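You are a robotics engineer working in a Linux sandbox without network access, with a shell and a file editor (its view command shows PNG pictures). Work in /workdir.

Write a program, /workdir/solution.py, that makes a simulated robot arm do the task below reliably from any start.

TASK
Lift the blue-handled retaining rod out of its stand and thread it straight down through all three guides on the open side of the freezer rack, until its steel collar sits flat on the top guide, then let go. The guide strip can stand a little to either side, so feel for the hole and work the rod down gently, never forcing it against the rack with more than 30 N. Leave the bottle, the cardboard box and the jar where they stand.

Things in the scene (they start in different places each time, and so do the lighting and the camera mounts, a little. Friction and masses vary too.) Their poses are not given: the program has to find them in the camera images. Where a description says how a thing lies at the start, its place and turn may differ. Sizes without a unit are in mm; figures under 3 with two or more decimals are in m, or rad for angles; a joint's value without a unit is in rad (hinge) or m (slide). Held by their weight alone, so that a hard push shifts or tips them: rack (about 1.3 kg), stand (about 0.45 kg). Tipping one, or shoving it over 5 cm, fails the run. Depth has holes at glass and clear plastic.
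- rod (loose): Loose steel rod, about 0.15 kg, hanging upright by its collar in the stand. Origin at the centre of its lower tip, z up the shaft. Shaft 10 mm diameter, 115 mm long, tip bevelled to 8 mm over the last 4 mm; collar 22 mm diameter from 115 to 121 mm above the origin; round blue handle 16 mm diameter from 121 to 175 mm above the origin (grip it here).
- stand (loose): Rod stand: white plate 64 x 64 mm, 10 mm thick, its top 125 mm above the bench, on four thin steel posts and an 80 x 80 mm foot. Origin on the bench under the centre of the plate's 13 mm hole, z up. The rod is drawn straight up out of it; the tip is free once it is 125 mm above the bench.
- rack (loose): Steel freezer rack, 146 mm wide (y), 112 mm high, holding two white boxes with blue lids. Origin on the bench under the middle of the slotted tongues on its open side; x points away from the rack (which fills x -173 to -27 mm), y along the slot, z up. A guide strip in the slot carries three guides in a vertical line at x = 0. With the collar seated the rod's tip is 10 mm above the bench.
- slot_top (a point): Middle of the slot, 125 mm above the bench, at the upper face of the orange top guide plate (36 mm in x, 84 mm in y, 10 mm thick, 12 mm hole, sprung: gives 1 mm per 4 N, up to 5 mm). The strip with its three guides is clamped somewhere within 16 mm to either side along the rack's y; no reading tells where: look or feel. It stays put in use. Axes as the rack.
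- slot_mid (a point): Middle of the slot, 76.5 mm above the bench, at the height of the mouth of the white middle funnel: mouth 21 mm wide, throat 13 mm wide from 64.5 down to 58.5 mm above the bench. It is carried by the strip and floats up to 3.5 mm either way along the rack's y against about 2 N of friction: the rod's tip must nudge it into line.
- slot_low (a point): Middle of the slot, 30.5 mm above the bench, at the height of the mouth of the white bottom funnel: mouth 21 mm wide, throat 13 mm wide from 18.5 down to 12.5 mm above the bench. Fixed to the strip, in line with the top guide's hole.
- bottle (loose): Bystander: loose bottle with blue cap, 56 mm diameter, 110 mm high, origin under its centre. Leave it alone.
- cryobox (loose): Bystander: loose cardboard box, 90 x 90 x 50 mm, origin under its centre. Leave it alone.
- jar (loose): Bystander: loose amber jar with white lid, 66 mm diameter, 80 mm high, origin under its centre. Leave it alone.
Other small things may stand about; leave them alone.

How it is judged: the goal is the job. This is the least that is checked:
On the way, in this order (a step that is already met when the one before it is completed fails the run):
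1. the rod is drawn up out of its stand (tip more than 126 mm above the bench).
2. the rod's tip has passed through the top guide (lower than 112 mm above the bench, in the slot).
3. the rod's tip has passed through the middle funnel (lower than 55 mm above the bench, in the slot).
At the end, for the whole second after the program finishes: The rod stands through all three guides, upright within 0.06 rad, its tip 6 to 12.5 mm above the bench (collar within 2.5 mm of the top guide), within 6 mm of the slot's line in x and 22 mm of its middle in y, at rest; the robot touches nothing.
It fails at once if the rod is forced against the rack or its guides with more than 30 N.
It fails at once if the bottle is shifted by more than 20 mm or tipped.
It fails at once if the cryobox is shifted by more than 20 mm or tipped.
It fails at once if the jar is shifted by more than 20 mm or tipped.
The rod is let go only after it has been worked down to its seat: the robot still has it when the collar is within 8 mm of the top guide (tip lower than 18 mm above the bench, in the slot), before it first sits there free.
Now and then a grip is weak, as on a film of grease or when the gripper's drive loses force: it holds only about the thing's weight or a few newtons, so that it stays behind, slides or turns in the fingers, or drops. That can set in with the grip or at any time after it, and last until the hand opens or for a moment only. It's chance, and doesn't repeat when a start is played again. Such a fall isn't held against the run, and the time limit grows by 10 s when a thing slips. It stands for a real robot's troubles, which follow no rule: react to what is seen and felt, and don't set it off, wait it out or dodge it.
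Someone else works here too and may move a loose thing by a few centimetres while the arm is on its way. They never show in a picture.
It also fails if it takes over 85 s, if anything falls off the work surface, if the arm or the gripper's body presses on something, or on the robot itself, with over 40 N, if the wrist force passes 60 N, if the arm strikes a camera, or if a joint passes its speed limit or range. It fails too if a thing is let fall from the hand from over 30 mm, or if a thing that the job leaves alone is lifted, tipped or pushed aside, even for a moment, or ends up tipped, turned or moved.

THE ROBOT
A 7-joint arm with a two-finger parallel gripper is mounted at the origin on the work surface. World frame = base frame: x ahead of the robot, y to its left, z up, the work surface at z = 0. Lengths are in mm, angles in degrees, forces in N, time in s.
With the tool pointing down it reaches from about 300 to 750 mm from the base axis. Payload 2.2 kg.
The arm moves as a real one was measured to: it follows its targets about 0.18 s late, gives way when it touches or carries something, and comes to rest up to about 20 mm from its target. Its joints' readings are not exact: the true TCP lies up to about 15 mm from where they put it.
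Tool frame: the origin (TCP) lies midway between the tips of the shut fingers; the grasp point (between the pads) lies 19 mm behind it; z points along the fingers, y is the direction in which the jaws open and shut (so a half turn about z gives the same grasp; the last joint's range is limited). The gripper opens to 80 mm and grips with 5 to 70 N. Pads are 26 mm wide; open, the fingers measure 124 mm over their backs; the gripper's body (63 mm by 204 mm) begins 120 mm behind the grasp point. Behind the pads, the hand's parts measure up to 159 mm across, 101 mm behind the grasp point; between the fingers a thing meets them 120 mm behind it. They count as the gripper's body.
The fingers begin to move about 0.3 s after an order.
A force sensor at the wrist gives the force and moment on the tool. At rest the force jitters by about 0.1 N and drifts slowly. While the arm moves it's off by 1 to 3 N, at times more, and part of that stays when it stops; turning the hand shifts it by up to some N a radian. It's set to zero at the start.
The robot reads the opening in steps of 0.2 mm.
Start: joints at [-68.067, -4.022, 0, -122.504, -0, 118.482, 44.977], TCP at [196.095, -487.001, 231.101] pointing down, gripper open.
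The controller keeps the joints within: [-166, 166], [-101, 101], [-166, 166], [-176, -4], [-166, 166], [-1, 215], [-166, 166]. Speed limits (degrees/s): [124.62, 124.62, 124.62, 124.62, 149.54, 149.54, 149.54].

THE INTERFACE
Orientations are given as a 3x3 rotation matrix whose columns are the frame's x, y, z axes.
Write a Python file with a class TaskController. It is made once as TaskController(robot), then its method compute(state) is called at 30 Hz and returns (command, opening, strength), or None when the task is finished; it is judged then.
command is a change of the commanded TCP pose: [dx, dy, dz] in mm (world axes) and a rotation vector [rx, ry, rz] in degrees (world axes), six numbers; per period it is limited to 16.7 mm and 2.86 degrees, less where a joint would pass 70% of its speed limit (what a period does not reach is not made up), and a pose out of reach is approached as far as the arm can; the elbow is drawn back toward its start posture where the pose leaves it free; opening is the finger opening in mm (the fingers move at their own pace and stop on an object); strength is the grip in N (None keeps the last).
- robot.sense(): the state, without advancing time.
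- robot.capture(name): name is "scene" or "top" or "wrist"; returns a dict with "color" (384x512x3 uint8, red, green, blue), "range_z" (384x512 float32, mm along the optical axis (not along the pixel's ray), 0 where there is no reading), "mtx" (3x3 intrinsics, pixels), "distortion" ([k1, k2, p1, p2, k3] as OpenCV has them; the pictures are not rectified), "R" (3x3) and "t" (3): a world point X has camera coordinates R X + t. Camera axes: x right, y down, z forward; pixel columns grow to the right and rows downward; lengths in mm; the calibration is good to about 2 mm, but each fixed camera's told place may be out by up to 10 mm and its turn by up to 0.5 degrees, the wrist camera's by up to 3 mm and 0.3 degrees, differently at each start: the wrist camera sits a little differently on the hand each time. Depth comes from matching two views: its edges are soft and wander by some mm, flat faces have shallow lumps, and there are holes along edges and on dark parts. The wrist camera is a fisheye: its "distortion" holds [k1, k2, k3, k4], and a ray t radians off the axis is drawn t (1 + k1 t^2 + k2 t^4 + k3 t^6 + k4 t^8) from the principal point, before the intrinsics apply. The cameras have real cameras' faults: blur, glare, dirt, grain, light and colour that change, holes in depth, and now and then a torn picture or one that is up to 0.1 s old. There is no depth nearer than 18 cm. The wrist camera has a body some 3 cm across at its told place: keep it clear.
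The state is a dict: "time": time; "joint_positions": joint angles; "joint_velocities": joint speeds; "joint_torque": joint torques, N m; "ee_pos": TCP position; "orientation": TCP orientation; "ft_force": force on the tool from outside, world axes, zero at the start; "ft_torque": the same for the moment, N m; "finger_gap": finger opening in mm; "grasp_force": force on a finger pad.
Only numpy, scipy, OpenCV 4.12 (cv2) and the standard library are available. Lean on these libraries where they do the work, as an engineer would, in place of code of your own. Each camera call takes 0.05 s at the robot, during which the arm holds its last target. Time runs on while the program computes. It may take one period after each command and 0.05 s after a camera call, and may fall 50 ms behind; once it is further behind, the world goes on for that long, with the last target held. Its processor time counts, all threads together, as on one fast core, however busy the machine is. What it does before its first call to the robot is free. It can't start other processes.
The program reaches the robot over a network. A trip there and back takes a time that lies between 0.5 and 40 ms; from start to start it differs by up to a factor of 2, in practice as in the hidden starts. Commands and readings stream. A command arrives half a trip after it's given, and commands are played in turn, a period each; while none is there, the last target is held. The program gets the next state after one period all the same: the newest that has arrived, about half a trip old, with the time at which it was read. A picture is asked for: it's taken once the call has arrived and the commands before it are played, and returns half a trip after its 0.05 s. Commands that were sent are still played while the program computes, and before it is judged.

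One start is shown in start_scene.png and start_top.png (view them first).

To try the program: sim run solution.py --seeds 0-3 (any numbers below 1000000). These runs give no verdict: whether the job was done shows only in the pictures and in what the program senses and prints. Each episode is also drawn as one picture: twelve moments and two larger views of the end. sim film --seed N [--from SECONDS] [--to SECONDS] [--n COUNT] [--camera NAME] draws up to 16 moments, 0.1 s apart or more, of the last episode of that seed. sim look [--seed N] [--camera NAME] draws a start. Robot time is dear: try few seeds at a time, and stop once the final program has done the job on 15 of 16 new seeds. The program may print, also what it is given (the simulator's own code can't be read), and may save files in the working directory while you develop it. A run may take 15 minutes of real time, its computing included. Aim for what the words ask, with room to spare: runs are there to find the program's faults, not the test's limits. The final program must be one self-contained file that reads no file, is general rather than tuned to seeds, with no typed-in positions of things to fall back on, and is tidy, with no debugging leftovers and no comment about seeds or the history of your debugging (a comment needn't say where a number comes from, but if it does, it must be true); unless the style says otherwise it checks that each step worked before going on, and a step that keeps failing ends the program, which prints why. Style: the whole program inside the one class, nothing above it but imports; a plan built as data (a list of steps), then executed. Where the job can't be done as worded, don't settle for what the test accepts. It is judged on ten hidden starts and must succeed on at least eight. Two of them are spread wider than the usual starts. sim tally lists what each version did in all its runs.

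View /workdir/start_scene.png

View /workdir/start_top.png

```bash
cd /workdir; ls -la; sim --help; sim run --help; sim look --help; sim film --help; nproc; python3 -V; python3 -c "import matplotlib, PIL"
```

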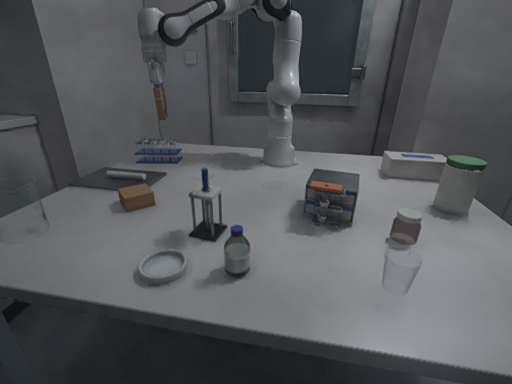

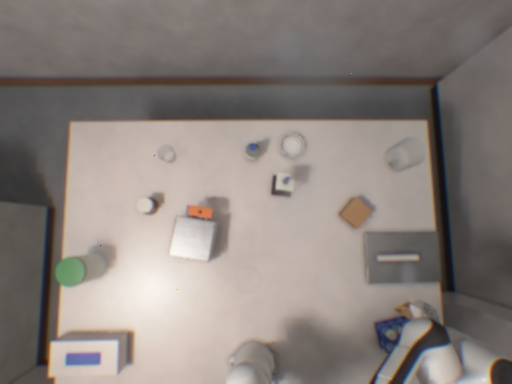

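```text
total 332
drwxr-xr-x  3 agent agent   4096 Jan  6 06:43 .
drwxr-xr-x 23 root  root    4096 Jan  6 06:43 ..
drwxr-xr-x  2 agent agent   4096 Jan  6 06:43 pics
-rw-r--r--  1 agent agent 170038 Jan  1  1970 start_scene.png
-rw-r--r--  1 agent agent 152549 Jan  1  1970 start_top.png
usage: sim [-h] {run,look,film,tally} ...

positional arguments:
  {run,look,film,tally}

options:
  -h, --help            show this help message and exit
usage: sim run [-h] [--seeds SEEDS] [--film] program

positional arguments:
  program

options:
  -h, --help     show this help message and exit
  --seeds SEEDS
  --film
usage: sim look [-h] [--seed SEED] [--camera CAMERA]

options:
  -h, --help       show this help message and exit
  --seed SEED
  --camera CAMERA
usage: sim film [-h] [--seed SEED] [--from START] [--to STOP] [--n N]
                [--camera CAMERA]

options:
  -h, --help       show this help message and exit
  --seed SEED
  --from START
  --to STOP
  --n N
  --camera CAMERA
4
Python 3.13.15
Traceback (most recent call last):
  File "<string>", line 1, in <module>
    import matplotlib, PIL
ModuleNotFoundError: No module named 'matplotlib'
```

```bash
cd /workdir; ls pics; sim tally; for s in 1 2 3 4 5 6 7 8; do sim look --seed $s --camera top; done; sim look --seed 1 --camera wrist; sim look --seed 1; ls pics
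```

```text
no runs yet
picture: /workdir/pics/look_1.png
picture: /workdir/pics/look_2.png
picture: /workdir/pics/look_3.png
picture: /workdir/pics/look_4.png
picture: /workdir/pics/look_5.png
picture: /workdir/pics/look_6.png
picture: /workdir/pics/look_7.png
picture: /workdir/pics/look_8.png
picture: /workdir/pics/look_9.png
picture: /workdir/pics/look_10.png
look_1.png
look_10.png
look_2.png
look_3.png
look_4.png
look_5.png
look_6.png
look_7.png
look_8.png
look_9.png
```

```bash
cd /workdir; python3 -c "
import cv2,numpy as np
ims=[cv2.imread(f'pics/look_{i}.png') for i in [1,2,3,4,5,6,7,8,9]]
print([i.shape for i in ims])
cv2.imwrite('m.png',np.vstack([np.hstack(ims[i*3:i*3+3]) for i in range(3)]))"
```

View /workdir/m.png

```text
[(384, 512, 3), (384, 512, 3), (384, 512, 3), (384, 512, 3), (384, 512, 3), (384, 512, 3), (384, 512, 3), (384, 512, 3), (384, 512, 3)]
```

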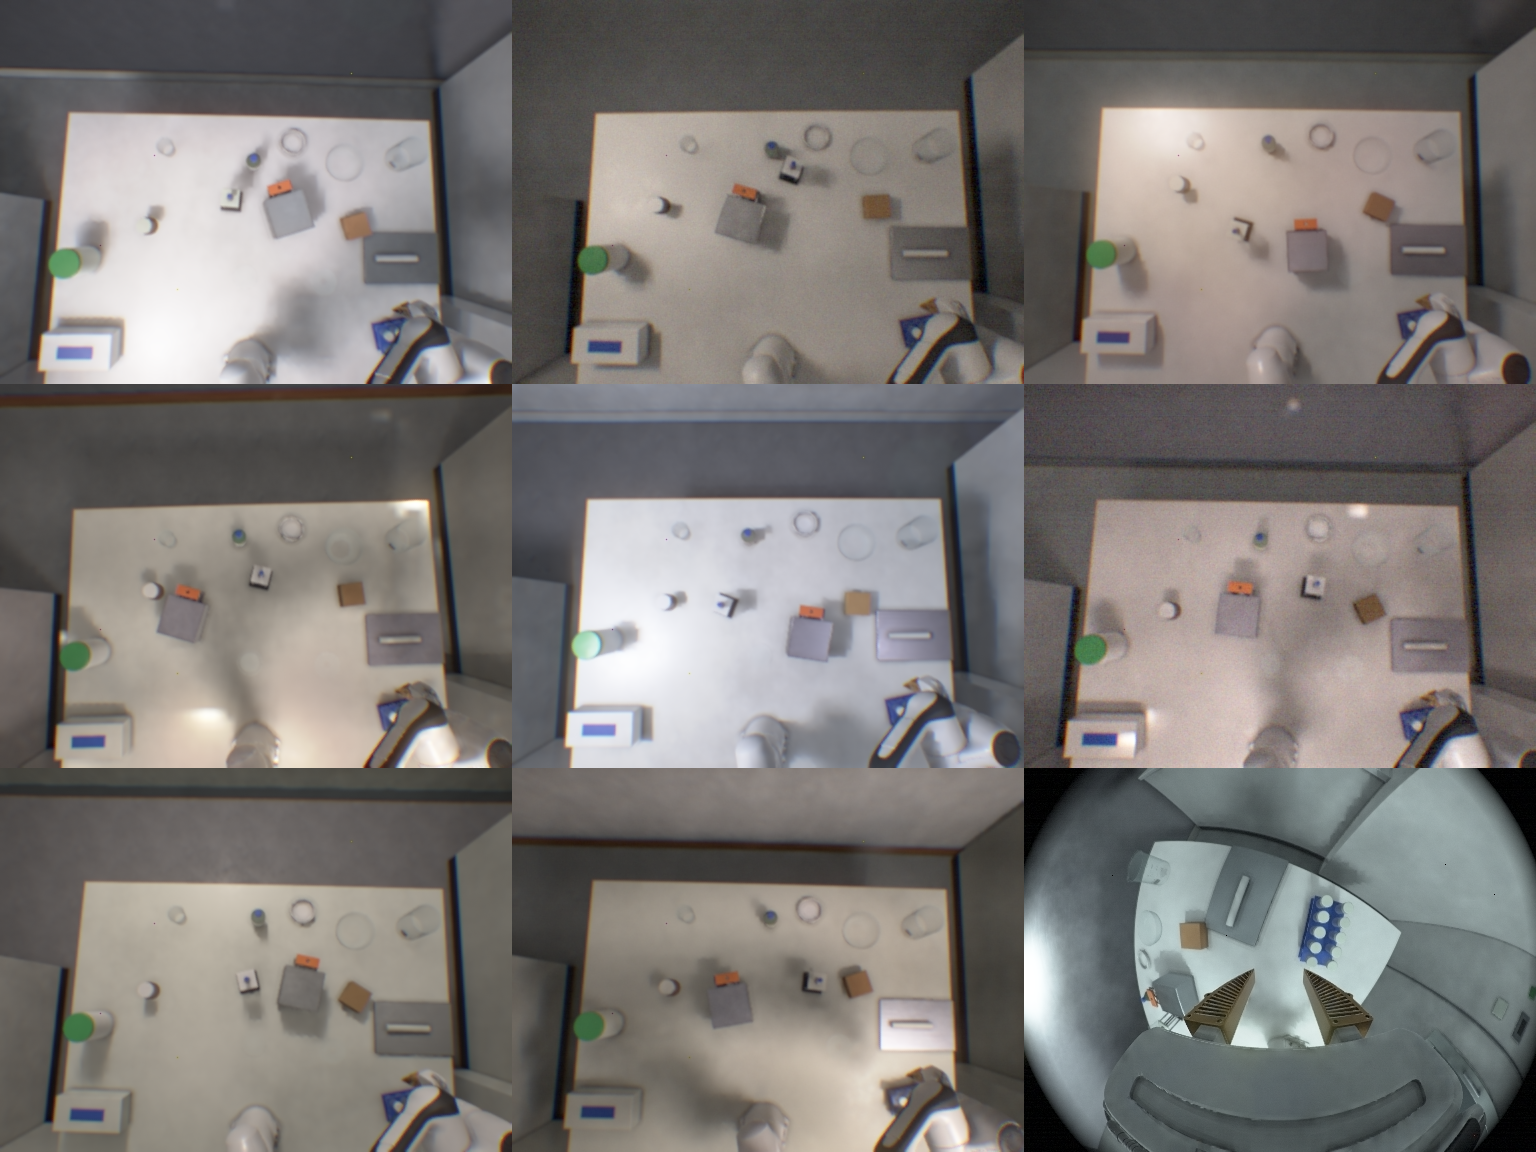

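```bash
cd /workdir; mkdir -p data; cat > probe0.py <<'E'
import numpy as np, pickle, os, time
class TaskController:
    def __init__(s, robot):
        s.r=robot
    def compute(s, st):
        d={'state':st}
        for n in ('top','scene','wrist'):
            d[n]=[s.r.capture(n) for _ in range(2)]
        k=len([f for f in os.listdir('/workdir/data') if f.startswith('p0_')])
        f='/workdir/data/p0_%d.pkl'%int(d['top'][0]['color'].sum()%100000)
        pickle.dump(d,open(f,'wb'))
        print(f,st)
        for n in ('top','scene','wrist'):
            c=d[n][0]; print(n,c.keys(),c['mtx'],c['distortion'],c['R'],-c['R'].T@c['t'])
        return None
E
sim run probe0.py --seeds 0-5 2>&1 | head -150; ls data pics
```

```text
seed 0: ran (1.77 s)
  peaks (forces smoothed over 0.04 s; joint_speed as a share of its limit): {'wrist_N': 0.05, 'joint_speed': 0.0}
  printed:
    /workdir/data/p0_34087.pkl {'time': 0.0, 'joint_positions': array([-6.80676507e+01, -3.54057879e+00,  4.98274238e-04, -1.22458149e+02,
           -6.22976631e-06,  1.18486185e+02,  4.49776694e+01]), 'joint_velocities': array([-0.11851938, -0.05344358, -0.09140041, -0.01661519,  0.06026922,
            0.18513848,  0.02093266]), 'joint_torque': array([-3.53984087e-03, -2.91730149e+01, -5.65860529e-02,  2.32942982e+01,
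            5.60218493e-01,  2.56400873e+00, -8.50832375e-02]), 'ee_pos': array([ 195.90663946, -486.52715552,  227.06805077]), 'orientation': array([[ 3.73501279e-01, -9.27625400e-01, -2.81282570e-03],
           [-9.27599110e-01, -3.73511870e-01,  6.98385555e-03],
           [-7.52902558e-03,  6.95634636e-07, -9.99971656e-01]]), 'ft_force': array([0., 0., 0.]), 'ft_torque': array([-0.00267372, -0.00172946, -0.0040217 ]), 'grasp_force': 0.0, 'finger_gap': 80.52000000000001}
    top dict_keys(['color', 'range_z', 'mtx', 'distortion', 'R', 't']) [[312.088   0.    254.596]
     [  0.    311.704 193.084]
     [  0.      0.      1.   ]] [-5.351e-02  6.217e-02  3.000e-05  8.800e-04 -2.040e-02] [[ 8.19501433e-03 -9.99966271e-01 -5.46207292e-04]
     [-9.92982567e-01 -8.07333444e-03 -1.17984927e-01]
     [ 1.17976538e-01  1.50926249e-03 -9.93015236e-01]] [ 474.89006133   -2.18730818 1247.05358339]
    scene dict_keys(['color', 'range_z', 'mtx', 'distortion', 'R', 't']) [[265.74222222   0.         255.5       ]
     [  0.         265.74222222 191.5       ]
     [  0.           0.           1.        ]] [ 0.001  -0.0002  0.      0.      0.    ] [[-0.16181429  0.98676272  0.01074615]
     [ 0.41199682  0.07744847 -0.90788785]
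     [-0.89670216 -0.14248185 -0.41907537]] [1279.63280496  101.09814461  411.62783777]
    wrist dict_keys(['color', 'range_z', 'mtx', 'distortion', 'R', 't']) [[122.     0.   256.3 ]
     [  0.   121.76 189.62]
     [  0.     0.     1.  ]] [ 0.1013 -0.0175  0.      0.    ] [[-9.27639106e-01 -3.73476678e-01 -9.27548640e-04]
     [-3.58697111e-01  8.90232441e-01  2.80753601e-01]
     [-1.04029188e-01  2.60770728e-01 -9.59779431e-01]] [ 225.2103549  -563.35218175  411.25515913]
seed 1: ran (1.77 s)
  peaks (forces smoothed over 0.04 s; joint_speed as a share of its limit): {'wrist_N': 0.05, 'joint_speed': 0.0}
  printed:
    /workdir/data/p0_58147.pkl {'time': 0.0, 'joint_positions': array([-6.80673393e+01, -3.54029341e+00,  6.40038582e-05, -1.22458459e+02,
            8.17359772e-05,  1.18487008e+02,  4.49770539e+01]), 'joint_velocities': array([-0.10168221, -0.01068321,  0.12827309,  0.08299264,  0.07472235,
            0.09774046,  0.05391973]), 'joint_torque': array([-2.93521095e-03, -2.91685159e+01, -5.44232095e-02,  2.32996538e+01,
            5.64226164e-01,  2.56573667e+00, -8.51536800e-02]), 'ee_pos': array([ 195.90660193, -486.52896486,  227.06417209]), 'orientation': array([[ 3.73508603e-01, -9.27622461e-01, -2.80963649e-03],
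           [-9.27596193e-01, -3.73519170e-01,  6.98084398e-03],
           [-7.52504076e-03, -1.19717293e-06, -9.99971686e-01]]), 'ft_force': array([0., 0., 0.]), 'ft_torque': array([ 0.00396865, -0.0090801 ,  0.00268644]), 'grasp_force': 0.0, 'finger_gap': 80.52000000000001}
    top dict_keys(['color', 'range_z', 'mtx', 'distortion', 'R', 't']) [[312.088   0.    254.596]
     [  0.    311.704 193.084]
     [  0.      0.      1.   ]] [-5.351e-02  6.217e-02  3.000e-05  8.800e-04 -2.040e-02] [[ 0.01441084 -0.99962731  0.0231855 ]
     [-0.99238871 -0.01713494 -0.12194691]
     [ 0.12229875 -0.02125167 -0.99226578]] [ 469.30251358   19.99860219 1225.76531794]
    scene dict_keys(['color', 'range_z', 'mtx', 'distortion', 'R', 't']) [[265.74222222   0.         255.5       ]
     [  0.         265.74222222 191.5       ]
     [  0.           0.           1.        ]] [ 0.001  -0.0002  0.      0.      0.    ] [[-0.19346193  0.98096394 -0.01679995]
     [ 0.44616987  0.07271573 -0.89198928]
     [-0.87378769 -0.18006159 -0.45174428]] [1265.51410845  123.01460069  408.23504524]
    wrist dict_keys(['color', 'range_z', 'mtx', 'distortion', 'R', 't']) [[122.     0.   256.3 ]
     [  0.   121.76 189.62]
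     [  0.     0.     1.  ]] [ 0.1013 -0.0175  0.      0.    ] [[-9.27639034e-01 -3.73476856e-01 -9.27516681e-04]
     [-3.58697252e-01  8.90232321e-01  2.80753800e-01]
     [-1.04029341e-01  2.60770881e-01 -9.59779372e-01]] [ 225.21189918 -563.35163451  411.25324611]
seed 2: ran (1.75 s)
  peaks (forces smoothed over 0.04 s; joint_speed as a share of its limit): {'wrist_N': 0.05, 'joint_speed': 0.0}
  printed:
    /workdir/data/p0_39652.pkl {'time': 0.0, 'joint_positions': array([-6.80669201e+01, -3.54028275e+00,  2.64281622e-04, -1.22458178e+02,
           -2.57056171e-04,  1.18487258e+02,  4.49772614e+01]), 'joint_velocities': array([ 0.06839617,  0.03525639,  0.07295832, -0.10055612,  0.06050865,
            0.03899054,  0.01832804]), 'joint_torque': array([-3.62100493e-03, -2.91726455e+01, -6.11473519e-02,  2.32942491e+01,
            5.61451048e-01,  2.56431407e+00, -8.99496398e-02]), 'ee_pos': array([ 195.91184521, -486.53055726,  227.06671152]), 'orientation': array([[ 3.73517905e-01, -9.27618710e-01, -2.81134256e-03],
           [-9.27592521e-01, -3.73528485e-01,  6.97037174e-03],
           [-7.51596377e-03,  4.22167888e-06, -9.99971755e-01]]), 'ft_force': array([0., 0., 0.]), 'ft_torque': array([ 0.00099949,  0.00521442, -0.00283997]), 'grasp_force': 0.0, 'finger_gap': 80.52000000000001}
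    top dict_keys(['color', 'range_z', 'mtx', 'distortion', 'R', 't']) [[312.088   0.    254.596]
     [  0.    311.704 193.084]
     [  0.      0.      1.   ]] [-5.351e-02  6.217e-02  3.000e-05  8.800e-04 -2.040e-02] [[ 0.00174782 -0.9994935  -0.03177563]
     [-0.99307931  0.00199666 -0.11742869]
     [ 0.11743265  0.03176097 -0.99257282]] [ 470.62802148  -10.57299392 1231.48043411]
    scene dict_keys(['color', 'range_z', 'mtx', 'distortion', 'R', 't']) [[265.74222222   0.         255.5       ]
     [  0.         265.74222222 191.5       ]
     [  0.           0.           1.        ]] [ 0.001  -0.0002  0.      0.      0.    ] [[-0.18813709  0.98192328  0.02076313]
     [ 0.40083345  0.09606548 -0.91110042]
     [-0.89662533 -0.16308922 -0.41166118]] [1250.87211096  130.55909419  402.18798015]
    wrist dict_keys(['color', 'range_z', 'mtx', 'distortion', 'R', 't']) [[122.     0.   256.3 ]
     [  0.   121.76 189.62]
     [  0.     0.     1.  ]] [ 0.1013 -0.0175  0.      0.    ] [[-9.27638972e-01 -3.73477010e-01 -9.27555860e-04]
     [-3.58697388e-01  8.90232203e-01  2.80753999e-01]
     [-1.04029424e-01  2.60771063e-01 -9.59779314e-01]] [ 225.21213353 -563.35293402  411.25195263]
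seed 3: ran (1.82 s)
  peaks (forces smoothed over 0.04 s; joint_speed as a share of its limit): {'wrist_N': 0.05, 'joint_speed': 0.0}
  printed:
    /workdir/data/p0_61962.pkl {'time': 0.0, 'joint_positions': array([-6.80672222e+01, -3.54033878e+00, -4.67395571e-05, -1.22458213e+02,
            5.00842908e-04,  1.18486844e+02,  4.49773596e+01]), 'joint_velocities': array([ 0.00829451,  0.05798071, -0.01876539, -0.07374782,  0.00472543,
           -0.05971517,  0.00331285]), 'joint_torque': array([ 9.46673900e-04, -2.91707243e+01, -5.87984627e-02,  2.32901404e+01,
            5.61334081e-01,  2.56692542e+00, -8.42147151e-02]), 'ee_pos': array([ 195.90862648, -486.52924394,  227.06632057]), 'orientation': array([[ 3.73500531e-01, -9.27625732e-01, -2.80273594e-03],
           [-9.27599461e-01, -3.73511047e-01,  6.98123634e-03],
           [-7.52282730e-03, -7.67912628e-06, -9.99971703e-01]]), 'ft_force': array([0., 0., 0.]), 'ft_torque': array([-0.00264131, -0.0036719 , -0.00561498]), 'grasp_force': 0.0, 'finger_gap': 80.52000000000001}
    top dict_keys(['color', 'range_z', 'mtx', 'distortion', 'R', 't']) [[312.088   0.    254.596]
     [  0.    311.704 193.084]
     [  0.      0.      1.   ]] [-5.351e-02  6.217e-02  3.000e-05  8.800e-04 -2.040e-02] [[ 0.01506114 -0.99988282 -0.00274122]
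     [-0.99686187 -0.01480244 -0.07776437]
     [ 0.07771468  0.00390384 -0.996968  ]] [ 499.06773489  -13.8391447  1263.54655676]
    scene dict_keys(['color', 'range_z', 'mtx', 'distortion', 'R', 't']) [[265.74222222   0.         255.5       ]
     [  0.         265.74222222 191.5       ]
     [  0.           0.           1.        ]] [ 0.001  -0.0002  0.      0.      0.    ] [[-0.20847256  0.9780129  -0.00547425]
     [ 0.38776792  0.07751525 -0.91849193]
     [-0.89787262 -0.1936031  -0.39540183]] [1269.18088364  131.25236718  403.15881619]
    wrist dict_keys(['color', 'range_z', 'mtx', 'distortion', 'R', 't']) [[122.     0.   256.3 ]
     [  0.   121.76 189.62]
     [  0.     0.     1.  ]] [ 0.1013 -0.0175  0.      0.    ] [[-9.27639044e-01 -3.73476833e-01 -9.27454098e-04]
     [-3.58697219e-01  8.90232352e-01  2.80753743e-01]
     [-1.04029369e-01  2.60770809e-01 -9.59779389e-01]] [ 225.21086616 -563.35295327  411.25381918]
seed 4: ran (1.77 s)
  peaks (forces smoothed over 0.04 s; joint_speed as a share of its limit): {'wrist_N': 0.05, 'joint_speed': 0.0}
  printed:
    /workdir/data/p0_73108.pkl {'time': 0.0, 'joint_positions': array([-6.80672659e+01, -3.54028030e+00,  1.76348503e-04, -1.22457964e+02,
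            1.46693194e-04,  1.18486823e+02,  4.49766839e+01]), 'joint_velocities': array([-0.03666931, -0.05688855, -0.04890301,  0.01053985,  0.04888526,
           -0.0127221 ,  0.00301432]), 'joint_torque': array([-2.00645318e-03, -2.91762866e+01, -6.04425509e-02,  2.32950742e+01,
            5.59287421e-01,  2.57023694e+00, -9.10395270e-02]), 'ee_pos': array([ 195.90939945, -486.53069445,  227.06776536]), 'orientation': array([[ 3.73517109e-01, -9.27619044e-01, -2.80691218e-03],
           [-9.27592810e-01, -3.73527656e-01,  6.97635664e-03],
           [-7.51986060e-03, -2.11701316e-06, -9.99971725e-01]]), 'ft_force': array([0., 0., 0.]), 'ft_torque': array([ 0.01042935, -0.0074908 ,  0.01119993]), 'grasp_force': 0.0, 'finger_gap': 80.52000000000001}
    top dict_keys(['color', 'range_z', 'mtx', 'distortion', 'R', 't']) [[312.088   0.    254.596]
     [  0.    311.704 193.084]
     [  0.      0.      1.   ]] [-5.351e-02  6.217e-02  3.000e-05  8.800e-04 -2.040e-02] [[-2.98313224e-02 -9.99546768e-01 -4.04352028e-03]
     [-9.92656393e-01  3.00996482e-02 -1.17163543e-01]
     [ 1.17232150e-01  5.18682819e-04 -9.93104402e-01]] [ 486.81240479   -9.7576327  1247.80223376]
    scene dict_keys(['color', 'range_z', 'mtx', 'distortion', 'R', 't']) [[265.74222222   0.         255.5       ]
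     [  0.         265.74222222 191.5       ]
     [  0.           0.           1.        ]] [ 0.001  -0.0002  0.      0.      0.    ] [[-0.18478612  0.9826023   0.01862258]
     [ 0.34990983  0.08348687 -0.93305576]
     [-0.91837748 -0.16589953 -0.35924942]] [1292.25313813  120.68941055  400.87104429]
    wrist dict_keys(['color', 'range_z', 'mtx', 'distortion', 'R', 't']) [[122.     0.   256.3 ]
     [  0.   121.76 189.62]
     [  0.     0.     1.  ]] [ 0.1013 -0.0175  0.      0.    ] [[-9.27639034e-01 -3.73476856e-01 -9.27516681e-04]
     [-3.58697252e-01  8.90232321e-01  2.80753800e-01]
     [-1.04029341e-01  2.60770881e-01 -9.59779372e-01]] [ 225.21244718 -563.35070967  411.25305311]
seed 5: ran (1.82 s)
  peaks (forces smoothed over 0.04 s; joint_speed as a share of its limit): {'wrist_N': 0.05, 'joint_speed': 0.0}
  printed:
    /workdir/data/p0_32148.pkl {'time': 0.0, 'joint_positions': array([-6.80671987e+01, -3.54061048e+00,  9.53786307e-05, -1.22458688e+02,
            2.05847955e-04,  1.18486432e+02,  4.49765896e+01]), 'joint_velocities': array([-0.05985373, -0.10782198,  0.03897006, -0.01841009,  0.05547783,
           -0.13487629, -0.06374253]), 'joint_torque': array([-1.29922872e-04, -2.91773793e+01, -5.63191271e-02,  2.32880695e+01,
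            5.58475562e-01,  2.56319675e+00, -8.32472551e-02]), 'ee_pos': array([ 195.90693057, -486.52422942,  227.06436486]), 'orientation': array([[ 3.73517921e-01, -9.27618704e-01, -2.81110945e-03],
           [-9.27592372e-01, -3.73528499e-01,  6.98944824e-03],
           [-7.53357242e-03, -3.12049320e-06, -9.99971622e-01]]), 'ft_force': array([0., 0., 0.]), 'ft_torque': array([-0.0008814 ,  0.00235923,  0.00378187]), 'grasp_force': 0.0, 'finger_gap': 80.52000000000001}
    top dict_keys(['color', 'range_z', 'mtx', 'distortion', 'R', 't']) [[312.088   0.    254.596]
     [  0.    311.704 193.084]
     [  0.      0.      1.   ]] [-5.351e-02  6.217e-02  3.000e-05  8.800e-04 -2.040e-02] [[-0.00959115 -0.99993714  0.00580654]
     [-0.99396759  0.00889913 -0.10931255]
     [ 0.10925401 -0.00681995 -0.99399047]] [ 475.21885502   -2.25423318 1256.66198194]
    scene dict_keys(['color', 'range_z', 'mtx', 'distortion', 'R', 't']) [[265.74222222   0.         255.5       ]
     [  0.         265.74222222 191.5       ]
     [  0.           0.           1.        ]] [ 0.001  -0.0002  0.      0.      0.    ] [[-0.19829653  0.98013741 -0.0030241 ]
     [ 0.38098436  0.07423538 -0.92159645]
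     [-0.90306667 -0.18390152 -0.38813764]] [1293.71485752  124.81466114  406.54198353]
    wrist dict_keys(['color', 'range_z', 'mtx', 'distortion', 'R', 't']) [[122.     0.   256.3 ]
     [  0.   121.76 189.62]
     [  0.     0.     1.  ]] [ 0.1013 -0.0175  0.      0.    ] [[-9.27639041e-01 -3.73476838e-01 -9.27662369e-04]
     [-3.58697270e-01  8.90232305e-01  2.80753827e-01]
     [-1.04029217e-01  2.60770961e-01 -9.59779364e-01]] [ 225.21113302 -563.35350859  411.2530897 ]
6 run
data:
p0_32148.pkl
p0_34087.pkl
p0_39652.pkl
p0_58147.pkl
p0_61962.pkl
p0_73108.pkl

pics:
look_1.png
look_10.png
look_2.png
look_3.png
look_4.png
look_5.png
look_6.png
look_7.png
look_8.png
look_9.png
```

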